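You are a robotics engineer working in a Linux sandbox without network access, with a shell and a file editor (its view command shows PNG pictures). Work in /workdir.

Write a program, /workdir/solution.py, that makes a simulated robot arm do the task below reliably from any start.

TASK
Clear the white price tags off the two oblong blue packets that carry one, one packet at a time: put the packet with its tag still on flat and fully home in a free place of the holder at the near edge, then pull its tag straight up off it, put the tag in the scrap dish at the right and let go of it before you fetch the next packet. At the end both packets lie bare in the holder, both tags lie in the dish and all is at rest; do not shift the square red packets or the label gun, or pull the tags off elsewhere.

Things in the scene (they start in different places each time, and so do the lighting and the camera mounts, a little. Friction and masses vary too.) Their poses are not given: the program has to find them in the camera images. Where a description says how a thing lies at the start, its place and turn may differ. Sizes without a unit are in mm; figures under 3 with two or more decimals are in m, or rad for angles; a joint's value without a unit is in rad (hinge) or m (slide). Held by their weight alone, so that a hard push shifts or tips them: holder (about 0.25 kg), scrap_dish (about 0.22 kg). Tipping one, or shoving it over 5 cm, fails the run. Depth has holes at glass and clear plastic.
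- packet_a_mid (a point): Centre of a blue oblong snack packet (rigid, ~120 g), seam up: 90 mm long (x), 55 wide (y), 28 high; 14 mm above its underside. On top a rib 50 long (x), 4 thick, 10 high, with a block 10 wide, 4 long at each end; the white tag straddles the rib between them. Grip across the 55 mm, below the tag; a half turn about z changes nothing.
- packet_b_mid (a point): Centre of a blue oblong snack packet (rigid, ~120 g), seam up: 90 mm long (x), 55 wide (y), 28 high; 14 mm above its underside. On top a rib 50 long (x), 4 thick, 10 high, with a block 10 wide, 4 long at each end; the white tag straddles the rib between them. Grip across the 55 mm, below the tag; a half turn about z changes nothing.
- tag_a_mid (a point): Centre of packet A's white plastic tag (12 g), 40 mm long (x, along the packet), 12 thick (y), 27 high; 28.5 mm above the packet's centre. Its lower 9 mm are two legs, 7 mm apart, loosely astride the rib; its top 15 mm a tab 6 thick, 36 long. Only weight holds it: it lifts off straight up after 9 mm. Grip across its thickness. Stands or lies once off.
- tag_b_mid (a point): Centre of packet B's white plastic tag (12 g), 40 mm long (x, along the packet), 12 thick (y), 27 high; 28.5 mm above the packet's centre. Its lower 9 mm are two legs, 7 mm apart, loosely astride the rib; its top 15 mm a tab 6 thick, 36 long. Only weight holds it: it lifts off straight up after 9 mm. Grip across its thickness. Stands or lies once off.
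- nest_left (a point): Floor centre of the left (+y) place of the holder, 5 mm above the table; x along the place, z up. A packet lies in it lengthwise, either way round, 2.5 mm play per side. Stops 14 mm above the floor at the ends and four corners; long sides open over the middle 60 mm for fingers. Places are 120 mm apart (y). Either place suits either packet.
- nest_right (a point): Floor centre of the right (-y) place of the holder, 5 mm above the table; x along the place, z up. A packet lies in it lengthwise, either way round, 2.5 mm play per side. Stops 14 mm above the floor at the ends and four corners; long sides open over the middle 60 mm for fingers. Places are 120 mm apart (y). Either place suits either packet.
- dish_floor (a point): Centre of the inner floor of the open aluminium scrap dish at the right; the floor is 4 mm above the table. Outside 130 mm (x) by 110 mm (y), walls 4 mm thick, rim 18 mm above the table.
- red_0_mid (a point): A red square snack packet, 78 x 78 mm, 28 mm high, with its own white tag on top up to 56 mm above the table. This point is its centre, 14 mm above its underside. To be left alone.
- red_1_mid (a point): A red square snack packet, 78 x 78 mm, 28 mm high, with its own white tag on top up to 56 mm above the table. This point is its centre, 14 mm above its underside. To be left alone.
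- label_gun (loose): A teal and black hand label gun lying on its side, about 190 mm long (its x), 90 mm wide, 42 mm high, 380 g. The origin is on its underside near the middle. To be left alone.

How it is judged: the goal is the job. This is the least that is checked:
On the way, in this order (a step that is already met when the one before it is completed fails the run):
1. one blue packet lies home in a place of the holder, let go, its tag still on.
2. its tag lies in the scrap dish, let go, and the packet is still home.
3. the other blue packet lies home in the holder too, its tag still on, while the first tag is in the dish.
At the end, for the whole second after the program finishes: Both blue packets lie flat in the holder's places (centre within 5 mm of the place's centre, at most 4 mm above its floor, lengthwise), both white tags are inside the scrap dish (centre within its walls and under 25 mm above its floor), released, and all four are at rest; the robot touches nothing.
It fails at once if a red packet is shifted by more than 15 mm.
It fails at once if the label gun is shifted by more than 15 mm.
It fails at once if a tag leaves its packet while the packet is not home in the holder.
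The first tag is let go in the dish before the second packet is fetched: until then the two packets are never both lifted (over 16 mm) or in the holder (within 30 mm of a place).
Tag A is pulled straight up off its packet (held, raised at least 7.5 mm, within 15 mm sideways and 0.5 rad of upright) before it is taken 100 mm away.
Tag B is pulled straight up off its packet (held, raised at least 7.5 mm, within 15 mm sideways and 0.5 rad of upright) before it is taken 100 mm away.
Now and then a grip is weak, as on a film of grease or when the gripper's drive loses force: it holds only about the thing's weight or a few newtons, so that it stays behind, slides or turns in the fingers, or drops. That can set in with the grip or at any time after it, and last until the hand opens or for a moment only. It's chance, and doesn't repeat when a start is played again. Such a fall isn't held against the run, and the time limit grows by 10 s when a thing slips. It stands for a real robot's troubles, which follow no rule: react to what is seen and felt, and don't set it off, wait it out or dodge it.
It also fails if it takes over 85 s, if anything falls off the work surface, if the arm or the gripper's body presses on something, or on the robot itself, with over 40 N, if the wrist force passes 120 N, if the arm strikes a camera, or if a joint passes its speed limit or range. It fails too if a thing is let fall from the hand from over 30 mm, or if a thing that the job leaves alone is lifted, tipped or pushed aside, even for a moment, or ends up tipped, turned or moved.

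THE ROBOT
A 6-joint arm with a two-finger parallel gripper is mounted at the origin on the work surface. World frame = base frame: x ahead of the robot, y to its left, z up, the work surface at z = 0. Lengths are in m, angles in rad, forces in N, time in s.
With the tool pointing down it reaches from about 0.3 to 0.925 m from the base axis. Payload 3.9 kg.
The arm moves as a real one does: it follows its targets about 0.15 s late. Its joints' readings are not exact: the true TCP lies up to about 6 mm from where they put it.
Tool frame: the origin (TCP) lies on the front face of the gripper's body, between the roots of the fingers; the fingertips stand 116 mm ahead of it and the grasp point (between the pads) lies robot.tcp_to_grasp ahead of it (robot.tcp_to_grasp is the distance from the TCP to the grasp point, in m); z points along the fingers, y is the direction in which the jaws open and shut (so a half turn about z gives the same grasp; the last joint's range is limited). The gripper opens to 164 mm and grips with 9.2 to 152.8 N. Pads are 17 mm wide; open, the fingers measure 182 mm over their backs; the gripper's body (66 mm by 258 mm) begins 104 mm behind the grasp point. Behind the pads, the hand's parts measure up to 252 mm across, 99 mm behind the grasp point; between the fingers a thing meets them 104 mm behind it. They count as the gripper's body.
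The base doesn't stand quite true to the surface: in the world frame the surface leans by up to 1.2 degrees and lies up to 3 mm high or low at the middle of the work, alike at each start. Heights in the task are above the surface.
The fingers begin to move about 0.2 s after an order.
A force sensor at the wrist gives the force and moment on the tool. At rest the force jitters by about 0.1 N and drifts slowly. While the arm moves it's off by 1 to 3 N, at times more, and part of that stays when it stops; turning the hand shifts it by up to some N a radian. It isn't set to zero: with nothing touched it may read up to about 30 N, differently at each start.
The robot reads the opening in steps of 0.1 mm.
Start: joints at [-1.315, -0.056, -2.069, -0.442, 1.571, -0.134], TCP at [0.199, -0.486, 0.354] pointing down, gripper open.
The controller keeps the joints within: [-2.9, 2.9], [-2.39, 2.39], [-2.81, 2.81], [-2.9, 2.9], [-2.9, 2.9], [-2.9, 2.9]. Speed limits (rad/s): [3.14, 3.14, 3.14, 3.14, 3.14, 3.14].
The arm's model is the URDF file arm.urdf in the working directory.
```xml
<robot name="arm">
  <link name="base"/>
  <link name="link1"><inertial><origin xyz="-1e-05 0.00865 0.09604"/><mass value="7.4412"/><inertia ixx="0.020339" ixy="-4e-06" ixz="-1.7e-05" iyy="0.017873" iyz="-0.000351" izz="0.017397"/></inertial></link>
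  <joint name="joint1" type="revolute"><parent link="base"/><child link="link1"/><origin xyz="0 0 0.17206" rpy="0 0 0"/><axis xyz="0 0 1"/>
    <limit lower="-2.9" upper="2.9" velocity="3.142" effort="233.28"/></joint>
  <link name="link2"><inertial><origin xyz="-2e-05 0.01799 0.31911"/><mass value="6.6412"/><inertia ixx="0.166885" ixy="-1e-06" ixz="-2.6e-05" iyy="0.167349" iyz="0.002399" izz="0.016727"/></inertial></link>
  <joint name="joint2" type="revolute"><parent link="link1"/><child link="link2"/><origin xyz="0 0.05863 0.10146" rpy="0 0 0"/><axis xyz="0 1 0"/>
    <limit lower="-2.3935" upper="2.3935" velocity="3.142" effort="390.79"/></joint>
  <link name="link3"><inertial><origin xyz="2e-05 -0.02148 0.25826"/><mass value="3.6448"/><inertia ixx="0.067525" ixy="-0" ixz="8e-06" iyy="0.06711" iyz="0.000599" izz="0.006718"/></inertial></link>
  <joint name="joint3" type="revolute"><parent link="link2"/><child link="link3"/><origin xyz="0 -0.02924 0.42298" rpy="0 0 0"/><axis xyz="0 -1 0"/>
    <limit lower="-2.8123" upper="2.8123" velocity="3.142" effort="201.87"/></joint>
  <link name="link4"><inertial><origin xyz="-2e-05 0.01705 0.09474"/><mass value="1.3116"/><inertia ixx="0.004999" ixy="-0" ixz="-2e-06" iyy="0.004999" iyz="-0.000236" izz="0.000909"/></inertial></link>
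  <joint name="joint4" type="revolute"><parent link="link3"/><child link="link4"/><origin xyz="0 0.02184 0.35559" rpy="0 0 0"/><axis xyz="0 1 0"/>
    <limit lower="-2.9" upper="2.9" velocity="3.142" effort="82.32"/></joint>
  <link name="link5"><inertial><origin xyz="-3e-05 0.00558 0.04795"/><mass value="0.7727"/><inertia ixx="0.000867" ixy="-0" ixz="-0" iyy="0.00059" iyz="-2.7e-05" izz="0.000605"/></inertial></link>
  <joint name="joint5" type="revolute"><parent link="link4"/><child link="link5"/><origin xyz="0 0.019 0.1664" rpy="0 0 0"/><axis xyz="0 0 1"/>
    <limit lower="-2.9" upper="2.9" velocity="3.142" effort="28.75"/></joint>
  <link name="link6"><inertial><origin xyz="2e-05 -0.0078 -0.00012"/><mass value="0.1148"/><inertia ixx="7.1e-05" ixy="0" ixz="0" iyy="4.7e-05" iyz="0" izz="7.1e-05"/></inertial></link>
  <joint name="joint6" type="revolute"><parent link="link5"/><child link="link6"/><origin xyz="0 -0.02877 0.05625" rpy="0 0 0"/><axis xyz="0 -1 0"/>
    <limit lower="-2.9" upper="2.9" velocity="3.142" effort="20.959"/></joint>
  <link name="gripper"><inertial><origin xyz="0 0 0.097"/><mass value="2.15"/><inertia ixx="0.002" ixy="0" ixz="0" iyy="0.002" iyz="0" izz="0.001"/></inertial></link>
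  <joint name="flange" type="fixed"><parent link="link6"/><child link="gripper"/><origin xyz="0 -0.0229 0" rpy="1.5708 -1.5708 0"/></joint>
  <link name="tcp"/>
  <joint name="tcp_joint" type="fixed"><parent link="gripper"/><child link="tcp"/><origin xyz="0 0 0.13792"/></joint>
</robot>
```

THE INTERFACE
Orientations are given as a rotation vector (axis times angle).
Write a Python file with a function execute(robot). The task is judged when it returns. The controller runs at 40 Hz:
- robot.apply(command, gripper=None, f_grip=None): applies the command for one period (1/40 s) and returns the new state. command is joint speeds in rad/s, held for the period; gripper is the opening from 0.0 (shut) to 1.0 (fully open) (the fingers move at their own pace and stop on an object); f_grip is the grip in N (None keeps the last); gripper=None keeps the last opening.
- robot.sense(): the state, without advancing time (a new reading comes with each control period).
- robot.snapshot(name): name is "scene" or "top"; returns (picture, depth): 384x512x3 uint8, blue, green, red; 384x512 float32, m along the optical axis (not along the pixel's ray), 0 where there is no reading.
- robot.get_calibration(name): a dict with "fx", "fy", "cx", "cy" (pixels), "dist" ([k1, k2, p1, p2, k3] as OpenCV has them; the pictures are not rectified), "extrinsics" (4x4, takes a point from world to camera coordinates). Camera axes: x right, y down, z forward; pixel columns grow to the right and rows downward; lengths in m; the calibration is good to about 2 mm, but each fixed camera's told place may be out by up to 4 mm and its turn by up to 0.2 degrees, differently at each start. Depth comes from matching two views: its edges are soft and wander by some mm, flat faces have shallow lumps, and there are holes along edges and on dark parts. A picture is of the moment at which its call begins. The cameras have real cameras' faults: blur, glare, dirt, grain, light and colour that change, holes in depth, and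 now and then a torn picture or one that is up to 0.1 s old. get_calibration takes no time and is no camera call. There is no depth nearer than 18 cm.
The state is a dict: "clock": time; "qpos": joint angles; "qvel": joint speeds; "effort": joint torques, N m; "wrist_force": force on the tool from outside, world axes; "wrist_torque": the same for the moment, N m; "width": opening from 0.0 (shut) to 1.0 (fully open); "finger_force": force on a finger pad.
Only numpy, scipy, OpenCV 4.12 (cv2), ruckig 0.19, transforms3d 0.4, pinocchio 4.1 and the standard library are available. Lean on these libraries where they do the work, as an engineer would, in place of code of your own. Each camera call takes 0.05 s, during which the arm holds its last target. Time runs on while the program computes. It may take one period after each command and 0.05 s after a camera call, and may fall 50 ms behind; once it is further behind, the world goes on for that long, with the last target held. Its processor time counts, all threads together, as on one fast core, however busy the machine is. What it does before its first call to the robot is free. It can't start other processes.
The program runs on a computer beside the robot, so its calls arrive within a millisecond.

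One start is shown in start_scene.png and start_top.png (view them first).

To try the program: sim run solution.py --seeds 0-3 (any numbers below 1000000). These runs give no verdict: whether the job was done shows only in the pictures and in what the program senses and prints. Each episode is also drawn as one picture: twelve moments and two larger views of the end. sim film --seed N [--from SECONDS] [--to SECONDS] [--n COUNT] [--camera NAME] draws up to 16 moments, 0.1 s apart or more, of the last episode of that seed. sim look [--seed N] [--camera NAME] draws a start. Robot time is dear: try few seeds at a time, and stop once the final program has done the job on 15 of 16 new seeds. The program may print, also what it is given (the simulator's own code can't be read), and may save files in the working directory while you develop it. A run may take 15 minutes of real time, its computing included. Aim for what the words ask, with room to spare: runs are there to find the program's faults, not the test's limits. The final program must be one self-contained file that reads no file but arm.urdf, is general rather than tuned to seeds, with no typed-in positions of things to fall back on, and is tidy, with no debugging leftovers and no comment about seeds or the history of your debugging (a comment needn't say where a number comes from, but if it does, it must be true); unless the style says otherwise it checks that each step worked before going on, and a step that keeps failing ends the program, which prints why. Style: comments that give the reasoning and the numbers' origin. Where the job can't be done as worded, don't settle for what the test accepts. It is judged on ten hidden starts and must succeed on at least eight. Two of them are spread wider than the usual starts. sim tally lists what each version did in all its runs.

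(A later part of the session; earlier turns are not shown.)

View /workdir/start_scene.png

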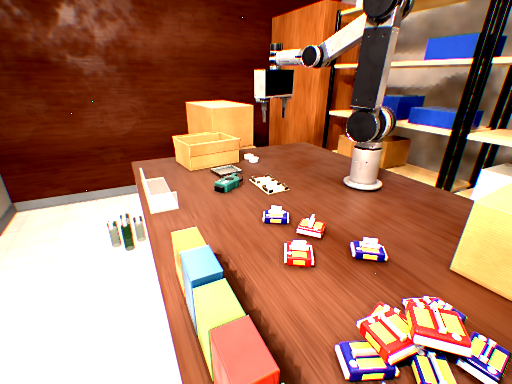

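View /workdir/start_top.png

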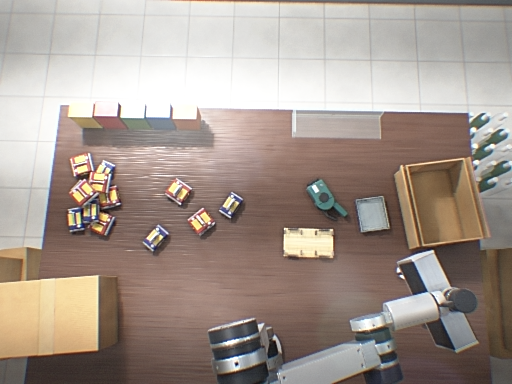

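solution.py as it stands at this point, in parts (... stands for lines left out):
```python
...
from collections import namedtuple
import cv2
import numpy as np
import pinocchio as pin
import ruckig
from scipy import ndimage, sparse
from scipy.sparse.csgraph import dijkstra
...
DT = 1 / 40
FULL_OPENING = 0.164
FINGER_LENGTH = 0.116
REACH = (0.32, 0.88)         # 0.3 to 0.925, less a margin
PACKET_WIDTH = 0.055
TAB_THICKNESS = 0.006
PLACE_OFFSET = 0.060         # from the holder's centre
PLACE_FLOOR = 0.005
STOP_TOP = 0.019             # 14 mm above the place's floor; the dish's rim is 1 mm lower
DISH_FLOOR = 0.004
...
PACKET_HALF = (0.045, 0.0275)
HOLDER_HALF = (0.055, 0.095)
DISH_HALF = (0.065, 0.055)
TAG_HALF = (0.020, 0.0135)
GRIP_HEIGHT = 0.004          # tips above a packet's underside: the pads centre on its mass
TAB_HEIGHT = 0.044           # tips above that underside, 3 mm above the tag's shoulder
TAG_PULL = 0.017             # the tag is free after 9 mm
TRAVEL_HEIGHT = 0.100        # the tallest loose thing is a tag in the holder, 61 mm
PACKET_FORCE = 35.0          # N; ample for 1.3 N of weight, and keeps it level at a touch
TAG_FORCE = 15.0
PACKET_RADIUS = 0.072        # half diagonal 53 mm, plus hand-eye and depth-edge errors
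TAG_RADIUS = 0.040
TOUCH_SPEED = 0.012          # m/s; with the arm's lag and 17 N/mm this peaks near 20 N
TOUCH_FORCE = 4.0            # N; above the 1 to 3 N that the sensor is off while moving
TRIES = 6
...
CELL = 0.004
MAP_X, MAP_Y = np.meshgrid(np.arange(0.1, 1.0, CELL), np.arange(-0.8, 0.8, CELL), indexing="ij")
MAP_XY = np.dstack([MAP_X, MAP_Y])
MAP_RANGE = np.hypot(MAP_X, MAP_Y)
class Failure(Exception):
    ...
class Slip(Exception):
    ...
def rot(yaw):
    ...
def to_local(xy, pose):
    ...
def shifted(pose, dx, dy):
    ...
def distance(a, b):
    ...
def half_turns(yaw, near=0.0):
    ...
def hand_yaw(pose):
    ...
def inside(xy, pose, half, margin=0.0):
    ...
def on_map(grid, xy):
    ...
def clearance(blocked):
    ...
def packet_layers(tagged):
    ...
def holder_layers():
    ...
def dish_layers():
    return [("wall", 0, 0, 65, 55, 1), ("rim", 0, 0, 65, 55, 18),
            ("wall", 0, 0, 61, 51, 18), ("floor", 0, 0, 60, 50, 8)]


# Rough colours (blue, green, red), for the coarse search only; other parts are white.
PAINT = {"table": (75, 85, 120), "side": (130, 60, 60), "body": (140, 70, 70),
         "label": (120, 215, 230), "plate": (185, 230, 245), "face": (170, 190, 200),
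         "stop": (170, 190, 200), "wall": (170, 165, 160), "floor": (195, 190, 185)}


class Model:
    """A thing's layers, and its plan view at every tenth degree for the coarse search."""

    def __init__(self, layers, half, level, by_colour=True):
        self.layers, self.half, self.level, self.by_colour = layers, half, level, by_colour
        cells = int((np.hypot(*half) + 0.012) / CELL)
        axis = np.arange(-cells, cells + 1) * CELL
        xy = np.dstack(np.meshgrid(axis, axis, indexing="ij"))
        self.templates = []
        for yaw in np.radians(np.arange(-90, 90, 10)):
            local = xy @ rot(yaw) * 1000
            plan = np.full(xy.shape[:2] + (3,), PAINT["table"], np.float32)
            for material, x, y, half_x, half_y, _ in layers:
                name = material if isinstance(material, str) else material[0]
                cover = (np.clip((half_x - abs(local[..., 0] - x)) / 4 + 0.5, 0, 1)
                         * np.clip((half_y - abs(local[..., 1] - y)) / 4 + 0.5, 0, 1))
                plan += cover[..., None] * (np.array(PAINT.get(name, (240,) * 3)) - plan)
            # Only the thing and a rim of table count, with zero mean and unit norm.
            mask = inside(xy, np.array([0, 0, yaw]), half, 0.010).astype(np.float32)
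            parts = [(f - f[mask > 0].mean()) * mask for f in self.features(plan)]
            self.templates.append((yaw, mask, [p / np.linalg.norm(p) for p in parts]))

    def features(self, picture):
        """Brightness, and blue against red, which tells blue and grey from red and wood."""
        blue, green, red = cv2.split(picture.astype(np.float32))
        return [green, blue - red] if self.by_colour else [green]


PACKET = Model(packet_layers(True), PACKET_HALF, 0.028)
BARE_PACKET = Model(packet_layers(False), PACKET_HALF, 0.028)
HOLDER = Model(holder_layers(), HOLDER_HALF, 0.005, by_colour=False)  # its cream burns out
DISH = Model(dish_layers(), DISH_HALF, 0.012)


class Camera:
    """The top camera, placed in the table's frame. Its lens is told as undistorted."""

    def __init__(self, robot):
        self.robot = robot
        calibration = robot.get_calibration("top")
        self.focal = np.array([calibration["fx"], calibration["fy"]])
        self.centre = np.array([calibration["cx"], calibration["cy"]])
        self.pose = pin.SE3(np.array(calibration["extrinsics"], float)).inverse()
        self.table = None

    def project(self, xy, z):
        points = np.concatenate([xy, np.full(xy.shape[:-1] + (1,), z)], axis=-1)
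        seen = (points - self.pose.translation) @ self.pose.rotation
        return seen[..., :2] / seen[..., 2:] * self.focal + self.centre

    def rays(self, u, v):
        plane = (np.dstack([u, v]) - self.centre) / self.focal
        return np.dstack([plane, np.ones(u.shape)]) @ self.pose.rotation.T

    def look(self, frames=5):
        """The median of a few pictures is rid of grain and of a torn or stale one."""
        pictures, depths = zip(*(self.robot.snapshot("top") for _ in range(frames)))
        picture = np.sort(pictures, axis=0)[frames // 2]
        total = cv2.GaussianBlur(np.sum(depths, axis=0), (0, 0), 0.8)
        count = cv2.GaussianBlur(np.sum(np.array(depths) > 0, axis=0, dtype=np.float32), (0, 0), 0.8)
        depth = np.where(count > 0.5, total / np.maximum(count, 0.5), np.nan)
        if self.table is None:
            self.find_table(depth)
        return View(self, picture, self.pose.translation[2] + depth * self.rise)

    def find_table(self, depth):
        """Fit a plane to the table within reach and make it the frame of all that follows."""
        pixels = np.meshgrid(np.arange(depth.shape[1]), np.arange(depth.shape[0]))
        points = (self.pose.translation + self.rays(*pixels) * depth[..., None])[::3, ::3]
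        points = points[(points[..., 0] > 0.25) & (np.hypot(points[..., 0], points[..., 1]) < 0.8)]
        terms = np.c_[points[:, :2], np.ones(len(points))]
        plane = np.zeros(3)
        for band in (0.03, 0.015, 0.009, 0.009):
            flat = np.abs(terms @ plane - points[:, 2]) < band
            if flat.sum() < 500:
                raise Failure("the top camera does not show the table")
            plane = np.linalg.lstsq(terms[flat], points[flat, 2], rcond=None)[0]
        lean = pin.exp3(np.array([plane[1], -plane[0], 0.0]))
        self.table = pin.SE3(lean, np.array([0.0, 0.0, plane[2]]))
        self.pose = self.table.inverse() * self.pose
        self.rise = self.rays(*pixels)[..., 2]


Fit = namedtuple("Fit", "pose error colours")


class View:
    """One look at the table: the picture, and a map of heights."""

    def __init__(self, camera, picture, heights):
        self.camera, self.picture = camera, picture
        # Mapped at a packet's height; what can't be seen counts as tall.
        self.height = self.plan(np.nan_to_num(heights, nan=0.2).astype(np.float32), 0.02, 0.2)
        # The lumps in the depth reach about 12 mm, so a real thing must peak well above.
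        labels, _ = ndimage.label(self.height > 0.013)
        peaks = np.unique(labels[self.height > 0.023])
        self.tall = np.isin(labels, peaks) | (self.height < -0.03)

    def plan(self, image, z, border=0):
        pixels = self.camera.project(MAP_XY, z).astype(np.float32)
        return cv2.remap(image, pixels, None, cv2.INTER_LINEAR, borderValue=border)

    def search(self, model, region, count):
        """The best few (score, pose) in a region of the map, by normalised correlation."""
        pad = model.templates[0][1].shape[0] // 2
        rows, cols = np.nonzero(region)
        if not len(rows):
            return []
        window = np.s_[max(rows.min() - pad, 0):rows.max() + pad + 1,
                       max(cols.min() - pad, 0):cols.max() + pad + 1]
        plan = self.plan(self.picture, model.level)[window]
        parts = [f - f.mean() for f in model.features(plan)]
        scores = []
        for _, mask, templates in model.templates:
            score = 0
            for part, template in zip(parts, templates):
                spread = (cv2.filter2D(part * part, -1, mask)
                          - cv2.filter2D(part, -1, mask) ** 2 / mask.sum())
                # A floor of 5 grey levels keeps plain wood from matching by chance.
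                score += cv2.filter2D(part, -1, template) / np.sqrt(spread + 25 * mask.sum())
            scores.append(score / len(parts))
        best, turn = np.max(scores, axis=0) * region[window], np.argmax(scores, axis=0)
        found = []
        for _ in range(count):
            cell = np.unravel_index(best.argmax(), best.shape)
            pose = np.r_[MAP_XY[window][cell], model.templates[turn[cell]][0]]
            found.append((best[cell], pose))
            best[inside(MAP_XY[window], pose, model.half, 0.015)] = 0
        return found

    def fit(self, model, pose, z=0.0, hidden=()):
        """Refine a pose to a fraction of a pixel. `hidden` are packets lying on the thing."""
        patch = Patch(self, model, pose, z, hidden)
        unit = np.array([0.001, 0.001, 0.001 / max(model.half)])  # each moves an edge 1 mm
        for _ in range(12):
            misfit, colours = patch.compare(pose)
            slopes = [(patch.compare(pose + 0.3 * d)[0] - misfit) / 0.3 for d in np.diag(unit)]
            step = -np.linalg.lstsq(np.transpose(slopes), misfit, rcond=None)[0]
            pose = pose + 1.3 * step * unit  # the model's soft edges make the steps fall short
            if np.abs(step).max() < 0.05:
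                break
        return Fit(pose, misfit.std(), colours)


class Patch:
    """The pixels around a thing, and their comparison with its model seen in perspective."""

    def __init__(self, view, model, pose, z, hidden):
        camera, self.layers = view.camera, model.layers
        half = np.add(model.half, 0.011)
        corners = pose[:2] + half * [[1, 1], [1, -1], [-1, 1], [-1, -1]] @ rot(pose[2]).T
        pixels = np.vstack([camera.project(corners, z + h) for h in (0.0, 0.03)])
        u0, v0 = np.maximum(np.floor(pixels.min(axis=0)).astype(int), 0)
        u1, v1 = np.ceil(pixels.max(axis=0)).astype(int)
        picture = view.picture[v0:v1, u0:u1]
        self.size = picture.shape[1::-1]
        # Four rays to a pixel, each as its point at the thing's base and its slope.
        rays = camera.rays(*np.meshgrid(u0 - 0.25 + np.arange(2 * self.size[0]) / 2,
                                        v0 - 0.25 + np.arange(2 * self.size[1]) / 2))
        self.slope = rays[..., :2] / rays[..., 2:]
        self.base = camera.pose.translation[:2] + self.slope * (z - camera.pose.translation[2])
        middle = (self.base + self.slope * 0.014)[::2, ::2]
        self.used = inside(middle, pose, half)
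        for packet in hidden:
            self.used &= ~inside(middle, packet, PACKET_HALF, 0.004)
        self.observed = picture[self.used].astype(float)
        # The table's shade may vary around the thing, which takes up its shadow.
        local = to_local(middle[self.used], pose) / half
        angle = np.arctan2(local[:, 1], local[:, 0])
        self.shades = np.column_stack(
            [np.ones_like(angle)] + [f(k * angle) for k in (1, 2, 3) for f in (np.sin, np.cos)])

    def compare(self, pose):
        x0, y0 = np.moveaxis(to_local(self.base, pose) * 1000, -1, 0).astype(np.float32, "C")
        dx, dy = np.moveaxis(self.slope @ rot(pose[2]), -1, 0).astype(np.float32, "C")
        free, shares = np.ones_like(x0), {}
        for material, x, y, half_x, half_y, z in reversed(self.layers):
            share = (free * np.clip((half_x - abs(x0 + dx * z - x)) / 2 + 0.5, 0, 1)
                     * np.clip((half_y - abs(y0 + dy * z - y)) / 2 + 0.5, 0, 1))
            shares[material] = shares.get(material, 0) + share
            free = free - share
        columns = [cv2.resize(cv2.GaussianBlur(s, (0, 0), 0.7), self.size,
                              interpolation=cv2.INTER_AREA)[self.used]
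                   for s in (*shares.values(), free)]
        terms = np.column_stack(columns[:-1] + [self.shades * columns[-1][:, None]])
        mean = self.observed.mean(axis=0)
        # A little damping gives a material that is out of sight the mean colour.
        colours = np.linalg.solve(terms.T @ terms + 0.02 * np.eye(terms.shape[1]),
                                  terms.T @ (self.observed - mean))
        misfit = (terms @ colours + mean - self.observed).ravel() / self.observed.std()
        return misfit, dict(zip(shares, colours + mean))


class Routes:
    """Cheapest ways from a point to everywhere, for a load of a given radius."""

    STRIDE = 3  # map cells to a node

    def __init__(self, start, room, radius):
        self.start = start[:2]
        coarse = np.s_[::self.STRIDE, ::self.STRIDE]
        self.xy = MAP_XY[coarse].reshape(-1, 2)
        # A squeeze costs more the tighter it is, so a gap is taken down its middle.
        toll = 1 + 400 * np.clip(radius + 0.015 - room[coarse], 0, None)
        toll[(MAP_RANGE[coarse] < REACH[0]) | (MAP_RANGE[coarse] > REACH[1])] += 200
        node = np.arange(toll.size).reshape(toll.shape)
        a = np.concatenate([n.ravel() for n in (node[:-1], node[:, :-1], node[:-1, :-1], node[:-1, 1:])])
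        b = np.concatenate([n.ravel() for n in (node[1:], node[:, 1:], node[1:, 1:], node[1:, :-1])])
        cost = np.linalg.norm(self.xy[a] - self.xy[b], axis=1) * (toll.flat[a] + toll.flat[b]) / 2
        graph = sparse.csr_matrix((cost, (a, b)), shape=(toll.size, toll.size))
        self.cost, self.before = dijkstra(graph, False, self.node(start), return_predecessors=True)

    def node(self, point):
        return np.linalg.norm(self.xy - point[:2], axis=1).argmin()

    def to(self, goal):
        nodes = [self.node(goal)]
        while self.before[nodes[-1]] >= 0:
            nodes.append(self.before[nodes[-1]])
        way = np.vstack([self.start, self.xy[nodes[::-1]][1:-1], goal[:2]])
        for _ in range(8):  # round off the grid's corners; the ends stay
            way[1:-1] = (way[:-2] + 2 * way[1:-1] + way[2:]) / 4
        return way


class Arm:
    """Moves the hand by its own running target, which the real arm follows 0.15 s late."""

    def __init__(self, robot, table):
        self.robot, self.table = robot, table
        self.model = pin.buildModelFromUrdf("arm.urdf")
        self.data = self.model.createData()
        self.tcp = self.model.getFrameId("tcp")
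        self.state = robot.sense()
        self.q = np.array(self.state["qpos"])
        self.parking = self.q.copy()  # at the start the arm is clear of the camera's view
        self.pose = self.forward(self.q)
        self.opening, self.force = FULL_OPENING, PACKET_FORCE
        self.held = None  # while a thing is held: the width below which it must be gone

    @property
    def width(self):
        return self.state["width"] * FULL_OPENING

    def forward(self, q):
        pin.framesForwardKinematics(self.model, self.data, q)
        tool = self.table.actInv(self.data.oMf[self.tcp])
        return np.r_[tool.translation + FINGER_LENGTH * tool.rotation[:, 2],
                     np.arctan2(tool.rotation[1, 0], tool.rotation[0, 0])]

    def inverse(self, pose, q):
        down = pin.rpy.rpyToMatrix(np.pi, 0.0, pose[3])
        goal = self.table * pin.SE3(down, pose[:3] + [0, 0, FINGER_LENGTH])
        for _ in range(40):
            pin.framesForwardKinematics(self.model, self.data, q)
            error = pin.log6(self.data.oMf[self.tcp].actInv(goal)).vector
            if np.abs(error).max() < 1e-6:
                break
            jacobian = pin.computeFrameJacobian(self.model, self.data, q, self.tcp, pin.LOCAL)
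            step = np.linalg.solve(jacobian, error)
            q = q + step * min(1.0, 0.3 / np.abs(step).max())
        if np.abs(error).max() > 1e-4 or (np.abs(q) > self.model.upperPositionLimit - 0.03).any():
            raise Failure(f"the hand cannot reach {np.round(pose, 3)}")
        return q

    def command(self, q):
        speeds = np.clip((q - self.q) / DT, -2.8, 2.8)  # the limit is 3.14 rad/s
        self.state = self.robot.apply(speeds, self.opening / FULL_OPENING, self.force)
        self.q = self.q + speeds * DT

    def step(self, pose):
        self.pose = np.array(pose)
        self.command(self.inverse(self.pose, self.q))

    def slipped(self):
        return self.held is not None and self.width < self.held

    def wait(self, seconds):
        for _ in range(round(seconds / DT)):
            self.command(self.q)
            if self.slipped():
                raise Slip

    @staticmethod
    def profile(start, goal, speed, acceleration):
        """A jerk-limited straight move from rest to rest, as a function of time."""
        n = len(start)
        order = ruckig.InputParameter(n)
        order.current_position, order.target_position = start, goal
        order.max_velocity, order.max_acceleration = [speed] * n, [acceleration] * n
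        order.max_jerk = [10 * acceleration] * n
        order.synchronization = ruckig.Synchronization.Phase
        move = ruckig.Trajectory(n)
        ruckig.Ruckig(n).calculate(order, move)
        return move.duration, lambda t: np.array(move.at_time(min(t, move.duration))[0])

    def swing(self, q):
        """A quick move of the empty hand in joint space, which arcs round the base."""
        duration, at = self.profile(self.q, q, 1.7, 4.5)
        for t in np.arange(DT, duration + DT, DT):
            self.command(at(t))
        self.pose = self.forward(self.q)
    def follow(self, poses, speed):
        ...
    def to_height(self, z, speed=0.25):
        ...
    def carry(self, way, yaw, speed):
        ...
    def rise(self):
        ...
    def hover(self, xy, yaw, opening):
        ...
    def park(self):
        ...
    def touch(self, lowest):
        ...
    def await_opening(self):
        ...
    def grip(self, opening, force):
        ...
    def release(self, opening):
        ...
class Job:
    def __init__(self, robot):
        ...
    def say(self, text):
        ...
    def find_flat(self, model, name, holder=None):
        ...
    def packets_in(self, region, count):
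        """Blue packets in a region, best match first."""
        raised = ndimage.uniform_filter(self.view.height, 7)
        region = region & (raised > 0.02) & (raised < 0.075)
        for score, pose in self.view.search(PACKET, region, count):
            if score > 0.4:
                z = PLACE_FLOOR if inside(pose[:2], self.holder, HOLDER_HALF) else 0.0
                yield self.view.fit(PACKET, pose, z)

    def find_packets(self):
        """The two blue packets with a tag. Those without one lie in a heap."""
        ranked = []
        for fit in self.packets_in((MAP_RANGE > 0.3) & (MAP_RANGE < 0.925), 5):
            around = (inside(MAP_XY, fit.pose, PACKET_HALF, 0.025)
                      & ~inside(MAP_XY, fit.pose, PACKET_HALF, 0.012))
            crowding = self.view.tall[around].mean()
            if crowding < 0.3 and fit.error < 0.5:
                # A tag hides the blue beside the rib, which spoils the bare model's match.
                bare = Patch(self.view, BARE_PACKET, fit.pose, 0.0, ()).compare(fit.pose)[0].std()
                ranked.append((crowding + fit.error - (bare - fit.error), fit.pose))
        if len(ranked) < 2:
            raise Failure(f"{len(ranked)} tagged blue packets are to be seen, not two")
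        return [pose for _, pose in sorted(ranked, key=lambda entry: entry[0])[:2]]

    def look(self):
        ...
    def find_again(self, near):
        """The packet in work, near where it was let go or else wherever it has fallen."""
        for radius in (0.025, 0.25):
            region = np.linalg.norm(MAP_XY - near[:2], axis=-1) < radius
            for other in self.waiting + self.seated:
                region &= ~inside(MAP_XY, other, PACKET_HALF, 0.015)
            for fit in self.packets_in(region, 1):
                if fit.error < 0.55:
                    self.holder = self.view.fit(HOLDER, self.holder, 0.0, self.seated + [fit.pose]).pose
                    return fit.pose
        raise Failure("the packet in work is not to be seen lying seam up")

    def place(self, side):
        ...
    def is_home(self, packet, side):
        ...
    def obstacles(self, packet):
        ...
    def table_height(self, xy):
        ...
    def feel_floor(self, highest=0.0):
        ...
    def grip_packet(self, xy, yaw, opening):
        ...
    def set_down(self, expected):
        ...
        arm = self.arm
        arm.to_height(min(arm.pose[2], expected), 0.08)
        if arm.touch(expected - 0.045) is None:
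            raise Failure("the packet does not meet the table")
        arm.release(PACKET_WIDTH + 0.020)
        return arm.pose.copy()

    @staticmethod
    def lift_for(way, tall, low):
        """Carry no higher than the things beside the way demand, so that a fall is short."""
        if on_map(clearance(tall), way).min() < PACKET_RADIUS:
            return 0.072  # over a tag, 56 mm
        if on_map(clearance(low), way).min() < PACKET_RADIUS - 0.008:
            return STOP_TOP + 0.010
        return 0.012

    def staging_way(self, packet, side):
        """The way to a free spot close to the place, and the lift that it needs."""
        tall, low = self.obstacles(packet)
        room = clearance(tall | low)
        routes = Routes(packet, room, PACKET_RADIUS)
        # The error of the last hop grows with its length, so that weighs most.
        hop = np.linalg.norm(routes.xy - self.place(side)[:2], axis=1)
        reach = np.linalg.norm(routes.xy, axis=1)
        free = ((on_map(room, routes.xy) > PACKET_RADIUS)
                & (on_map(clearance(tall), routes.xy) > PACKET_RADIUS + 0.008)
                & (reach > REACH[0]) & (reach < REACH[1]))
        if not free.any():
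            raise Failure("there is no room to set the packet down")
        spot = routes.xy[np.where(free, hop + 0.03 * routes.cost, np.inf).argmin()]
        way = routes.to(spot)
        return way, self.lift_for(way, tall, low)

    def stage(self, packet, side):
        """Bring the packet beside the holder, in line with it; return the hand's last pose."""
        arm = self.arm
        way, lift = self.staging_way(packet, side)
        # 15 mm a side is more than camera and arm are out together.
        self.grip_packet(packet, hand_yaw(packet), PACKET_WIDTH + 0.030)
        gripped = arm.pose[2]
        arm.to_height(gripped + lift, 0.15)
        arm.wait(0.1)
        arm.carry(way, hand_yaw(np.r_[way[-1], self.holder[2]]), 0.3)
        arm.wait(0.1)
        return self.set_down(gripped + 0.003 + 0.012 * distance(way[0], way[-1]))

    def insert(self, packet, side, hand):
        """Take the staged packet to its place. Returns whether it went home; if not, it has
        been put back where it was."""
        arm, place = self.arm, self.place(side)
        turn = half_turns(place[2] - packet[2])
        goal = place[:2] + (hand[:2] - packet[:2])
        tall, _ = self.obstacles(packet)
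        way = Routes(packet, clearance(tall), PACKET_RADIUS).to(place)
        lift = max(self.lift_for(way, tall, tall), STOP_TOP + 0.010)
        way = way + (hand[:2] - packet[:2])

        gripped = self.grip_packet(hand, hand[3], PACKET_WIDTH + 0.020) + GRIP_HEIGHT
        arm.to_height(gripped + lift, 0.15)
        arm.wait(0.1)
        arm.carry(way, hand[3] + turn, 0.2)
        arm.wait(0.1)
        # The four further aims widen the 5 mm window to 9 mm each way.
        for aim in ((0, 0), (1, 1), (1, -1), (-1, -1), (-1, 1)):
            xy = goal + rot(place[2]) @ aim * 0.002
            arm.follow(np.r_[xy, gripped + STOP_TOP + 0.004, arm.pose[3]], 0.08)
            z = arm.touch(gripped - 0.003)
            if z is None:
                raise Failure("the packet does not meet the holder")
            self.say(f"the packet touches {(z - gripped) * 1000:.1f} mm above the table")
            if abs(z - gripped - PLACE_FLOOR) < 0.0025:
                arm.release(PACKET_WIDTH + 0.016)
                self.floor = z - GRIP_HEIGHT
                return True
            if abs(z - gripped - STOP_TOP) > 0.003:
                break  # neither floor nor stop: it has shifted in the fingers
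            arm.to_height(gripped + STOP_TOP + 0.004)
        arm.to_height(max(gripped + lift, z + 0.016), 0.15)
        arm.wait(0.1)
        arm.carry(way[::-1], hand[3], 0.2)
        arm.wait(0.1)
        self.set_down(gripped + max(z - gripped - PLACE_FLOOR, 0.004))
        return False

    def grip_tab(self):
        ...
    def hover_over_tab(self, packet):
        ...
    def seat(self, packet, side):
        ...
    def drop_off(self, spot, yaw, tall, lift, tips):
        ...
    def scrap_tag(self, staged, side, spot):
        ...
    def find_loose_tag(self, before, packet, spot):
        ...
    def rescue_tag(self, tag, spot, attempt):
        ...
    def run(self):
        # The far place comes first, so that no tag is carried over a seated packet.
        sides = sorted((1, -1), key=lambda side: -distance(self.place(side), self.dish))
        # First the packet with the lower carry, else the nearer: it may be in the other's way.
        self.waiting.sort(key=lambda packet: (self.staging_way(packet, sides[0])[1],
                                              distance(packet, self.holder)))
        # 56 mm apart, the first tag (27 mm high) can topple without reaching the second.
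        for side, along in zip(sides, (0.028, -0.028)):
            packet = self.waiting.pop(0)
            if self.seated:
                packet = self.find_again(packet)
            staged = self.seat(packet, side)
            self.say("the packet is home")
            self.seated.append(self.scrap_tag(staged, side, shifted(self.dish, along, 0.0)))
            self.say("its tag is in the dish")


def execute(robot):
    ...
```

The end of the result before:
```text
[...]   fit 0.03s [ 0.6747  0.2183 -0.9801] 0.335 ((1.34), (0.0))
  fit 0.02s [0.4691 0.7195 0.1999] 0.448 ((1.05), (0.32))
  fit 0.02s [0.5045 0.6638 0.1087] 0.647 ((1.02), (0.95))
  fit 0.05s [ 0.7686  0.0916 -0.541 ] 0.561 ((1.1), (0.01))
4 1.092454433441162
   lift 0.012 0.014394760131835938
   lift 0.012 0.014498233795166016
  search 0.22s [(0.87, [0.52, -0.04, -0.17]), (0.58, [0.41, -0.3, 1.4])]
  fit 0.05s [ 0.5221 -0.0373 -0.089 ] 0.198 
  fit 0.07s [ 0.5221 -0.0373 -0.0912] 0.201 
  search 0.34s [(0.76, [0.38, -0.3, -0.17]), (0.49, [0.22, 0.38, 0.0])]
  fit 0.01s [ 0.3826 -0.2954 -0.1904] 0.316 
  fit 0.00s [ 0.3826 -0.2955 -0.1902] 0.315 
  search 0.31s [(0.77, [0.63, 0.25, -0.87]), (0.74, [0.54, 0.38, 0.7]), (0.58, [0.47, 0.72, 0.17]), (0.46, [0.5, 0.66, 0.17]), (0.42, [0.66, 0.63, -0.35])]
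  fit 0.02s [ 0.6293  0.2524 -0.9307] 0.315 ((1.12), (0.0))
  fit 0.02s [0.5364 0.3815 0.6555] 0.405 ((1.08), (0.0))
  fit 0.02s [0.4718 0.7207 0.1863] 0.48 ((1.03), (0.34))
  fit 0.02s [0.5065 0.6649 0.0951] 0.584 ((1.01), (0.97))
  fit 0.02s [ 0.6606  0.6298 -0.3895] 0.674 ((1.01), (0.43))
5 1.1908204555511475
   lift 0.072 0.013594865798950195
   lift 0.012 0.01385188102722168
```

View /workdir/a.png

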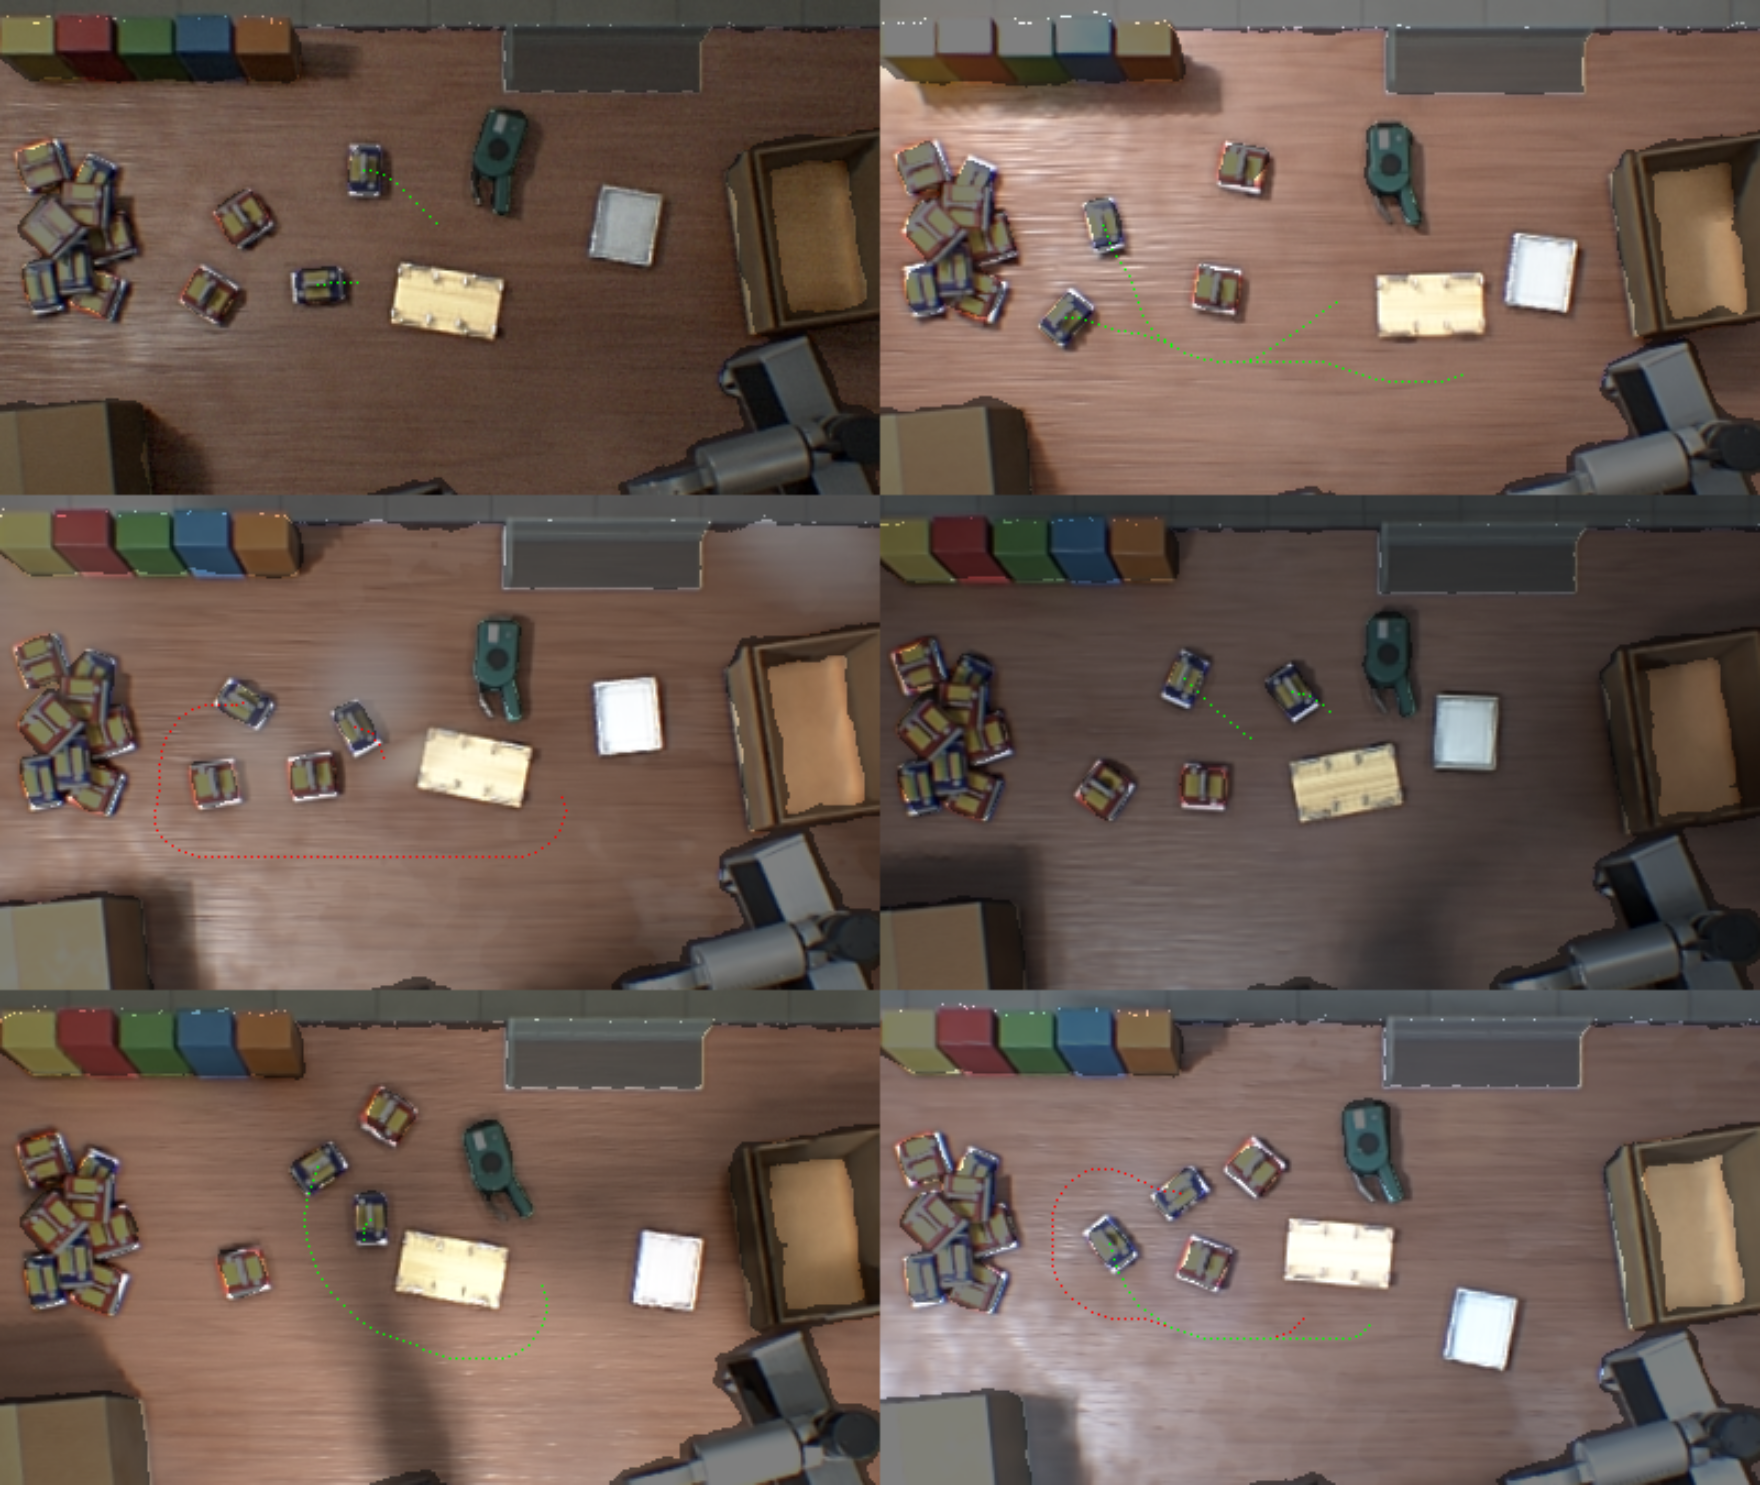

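```bash
cd /workdir; cat > ed.py <<'E'
s=open('solution.py').read()
def rep(a,b):
    global s
    assert s.count(a)==1,(s.count(a),a)
    s=s.replace(a,b)
def between(a,b,new):
    global s
    i=s.index(a);j=s.index(b,i);s=s[:i]+new+s[j:]
def save(): open('solution.py','w').write(s)
E
python3 - <<'E'
from ed import *
rep('''                yield self.view.fit(PACKET, pose, z)
''','''                fit = self.view.fit(PACKET, pose, z)
                blue, _, red = fit.colours["body"]
                # A true match leaves 0.25 to 0.4 of the picture's contrast unexplained.
                if fit.error < 0.6 and blue > red:
                    yield fit
''')
rep('if crowding < 0.3 and fit.error < 0.5:','if crowding < 0.28:')
rep('''                if fit.error < 0.55:
                    self.holder = self.view.fit(HOLDER, self.holder, 0.0, self.seated + [fit.pose]).pose
                    return fit.pose
''','''                self.holder = self.view.fit(HOLDER, self.holder, 0.0, self.seated + [fit.pose]).pose
                return fit.pose
''')
between('    @staticmethod\n    def lift_for','    def staging_way','''    @staticmethod
    def lift_for(way, yaws, tall, low):
        """Carry no higher than the things beside the way demand, so that a fall is short."""
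        outline = [(x, y) for x in (-0.045, -0.022, 0.022, 0.045) for y in (-0.0275, 0.0275)]
        outline += [(0.045, 0), (-0.045, 0), (0, 0.040), (0, -0.040)]  # ends, fingers' backs
        swept = np.vstack([xy + outline @ rot(yaw).T
                           for xy, yaw in zip(way, np.linspace(*yaws, len(way)))])
        if on_map(clearance(tall), swept).min() < 0.019:
            return 0.072  # over a tag, 56 mm
        if on_map(clearance(low), swept).min() < 0.013:
            return STOP_TOP + 0.010
        return 0.012

''')
rep('''spot close to the place, and the lift that it needs."""''','''spot close to the place, the yaw there, and the lift needed."""''')
rep('''        way = routes.to(spot)
        return way, self.lift_for(way, tall, low)''','''        way, yaw = routes.to(spot), hand_yaw(np.r_[spot, self.holder[2]])
        return way, yaw, self.lift_for(way, (hand_yaw(packet), yaw), tall, low)''')
rep('way, lift = self.staging_way','way, yaw, lift = self.staging_way')
rep('arm.carry(way, hand_yaw(np.r_[way[-1], self.holder[2]]), 0.3)','arm.carry(way, yaw, 0.3)')
rep('''        tall, _ = self.obstacles(packet)
        way = Routes(packet, clearance(tall), PACKET_RADIUS).to(place)
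        lift = max(self.lift_for(way, tall, tall), STOP_TOP + 0.010)''','''        tall, low = self.obstacles(packet)
        way = Routes(packet, clearance(tall), PACKET_RADIUS).to(place)
        lift = self.lift_for(way, (hand[3], hand[3] + turn), tall, low)''')
rep('sides[0])[1],','sides[0])[2],')
save()
E
cat > tail.py <<'E'


# ---- dev harness ----
import pickle as _pk, os as _os
_ex = execute
_LOG = dict(views=[], trace=[])
_ol = Camera.look
def _look(self, frames=5):
    v = _ol(self, frames); _LOG['views'].append((self.robot.sense()['clock'], v.picture, v.height)); _LOG['cam']=(self.pose.homogeneous,self.focal,self.centre); return v
Camera.look = _look
_oc = Arm.command
def _cmd(self, q):
    _oc(self, q); s=self.state
    _LOG['trace'].append(np.r_[s['clock'], self.forward(np.array(s['qpos'])), s['wrist_force'], self.width, s['finger_force']])
Arm.command = _cmd
_fa = Job.find_again
def _find(self, near):
    h=self.holder; p=_fa(self, near)
    loc=to_local(p[:2],self.holder)*1e3; 
    print('       [dev] packet',p.round(4),'holder moved',((self.holder-h)*[1e3,1e3,57.3]).round(1), ('in nest err %.1f %.1f %.1fdeg'%(loc[0],loc[1]-60*np.sign(loc[1]),57.3*half_turns(p[2]-self.holder[2]))) if abs(loc[0])<20 and abs(loc[1])<80 else 'rel %s %.1fdeg'%(loc.round(),57.3*half_turns(p[2]-self.holder[2])))
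    return p
Job.find_again=_find
_lf=Job.lift_for
_os_=Job.stage
def _stage(self,p,side):
    print('       [dev] lift',self.staging_way(p,side)[2]); _LOG['job']=dict(holder=self.holder,dish=self.dish); return _os_(self,p,side)
Job.stage=_stage
_ff=Job.feel_floor
def _feel(self,h=0.0):
    e=self.table_height(self.arm.pose); z=_ff(self,h); print('       [dev] floor %.1f expected %.1f +-%.1f'%(z*1e3,e[0]*1e3,e[1]*1e3),h); return z
Job.feel_floor=_feel
def execute(robot):
    try: _ex(robot)
    finally:
        k='%05d'%int(abs(robot.get_calibration('top')['extrinsics'][0,3])*1e6%1e5)
        T=np.array(_LOG['trace']); t=T[np.argmax(abs(T[:,7]-T[0,7]))] if len(T) else [0]
        print('key',k,'peak at %.1f'%t[0]); _pk.dump(_LOG,open(f'logs/{k}.pkl','wb'))
E
mkdir -p logs; cat solution.py tail.py > dev.py; sim run dev.py --seeds 0-1
```

```text
seed 0: ran (35.33 s, 1.46 s of it while the program computed)
  peaks (forces smoothed over 0.04 s; joint_speed as a share of its limit): {'wrist_N': 35.24, 'joint_speed': 0.54}
  printed:
           [dev] lift 0.012
           [dev] floor 0.1 expected 0.0 +-13.0 0.0
           [dev] packet [ 0.5187  0.1061 -0.1908] holder moved [ 0. -0.  0.] rel [-20. 171.] 0.1deg
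     11.3 s  the packet is staged, [-2.5  5.7] mm from the hand
           [dev] floor 0.3 expected 0.1 +-3.9 0.0
     18.7 s  the packet touches 5.0 mm above the table
     20.5 s  the packet is home
           [dev] packet [ 0.5175 -0.0086 -0.1906] holder moved [-0.2 -0.1 -0. ] in nest err 1.3 -1.3 0.1deg
     27.6 s  its tag is in the dish
           [dev] packet [0.6181 0.3559 1.0269] holder moved [ 0. -0. -0.] rel [ 30. 436.] 69.9deg
           [dev] lift 0.012
           [dev] floor -0.3 expected 0.1 +-5.5 0.0
    Stopped: the hand cannot reach [0.375 0.031 0.016 0.307].
    key 22575 peak at 14.3
seed 1: ran (54.42 s, 1.74 s of it while the program computed)
  peaks (forces smoothed over 0.04 s; joint_speed as a share of its limit): {'wrist_N': 34.06, 'joint_speed': 0.54}
  printed:
           [dev] lift 0.012
           [dev] floor -3.1 expected 0.0 +-13.0 0.0
           [dev] packet [0.5858 0.0377 0.2053] holder moved [ 0.  0. -0.] rel [123.  67.] 1.4deg
     11.4 s  the packet is staged, [-4.3 10.7] mm from the hand
           [dev] floor -2.9 expected -3.1 +-3.6 0.0
     18.7 s  the packet touches 5.6 mm above the table
     20.5 s  the packet is home
           [dev] packet [0.4662 0.0079 0.166 ] holder moved [-0.2 -0.1  0.1] in nest err 0.4 -0.6 -1.0deg
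     27.4 s  its tag is in the dish
           [dev] packet [ 0.6634  0.2432 -0.4319] holder moved [0. 0. 0.] rel [237. 255.] -35.3deg
           [dev] lift 0.012
           [dev] floor -4.1 expected -3.1 +-5.4 0.0
           [dev] packet [ 0.6112 -0.008   0.182 ] holder moved [-0. -0. -0.] rel [140.  17.] -0.1deg
     37.3 s  the packet is staged, [ 9.3 10.4] mm from the hand
           [dev] floor -2.7 expected -2.9 +-3.6 0.0
     44.8 s  the packet touches 6.1 mm above the table
     46.5 s  the packet is home
           [dev] packet [ 0.4887 -0.1109  0.181 ] holder moved [-0.3  0.2 -0.4] in nest err 1.5 -1.8 0.3deg
     53.1 s  its tag is in the dish
    Done: both packets lie bare in the holder and both tags in the dish.
    key 45918 peak at 14.2
seed 0 drawn, picture: /workdir/pics/film_10_0.png
seed 1 drawn, picture: /workdir/pics/film_10_1.png
2 run
```

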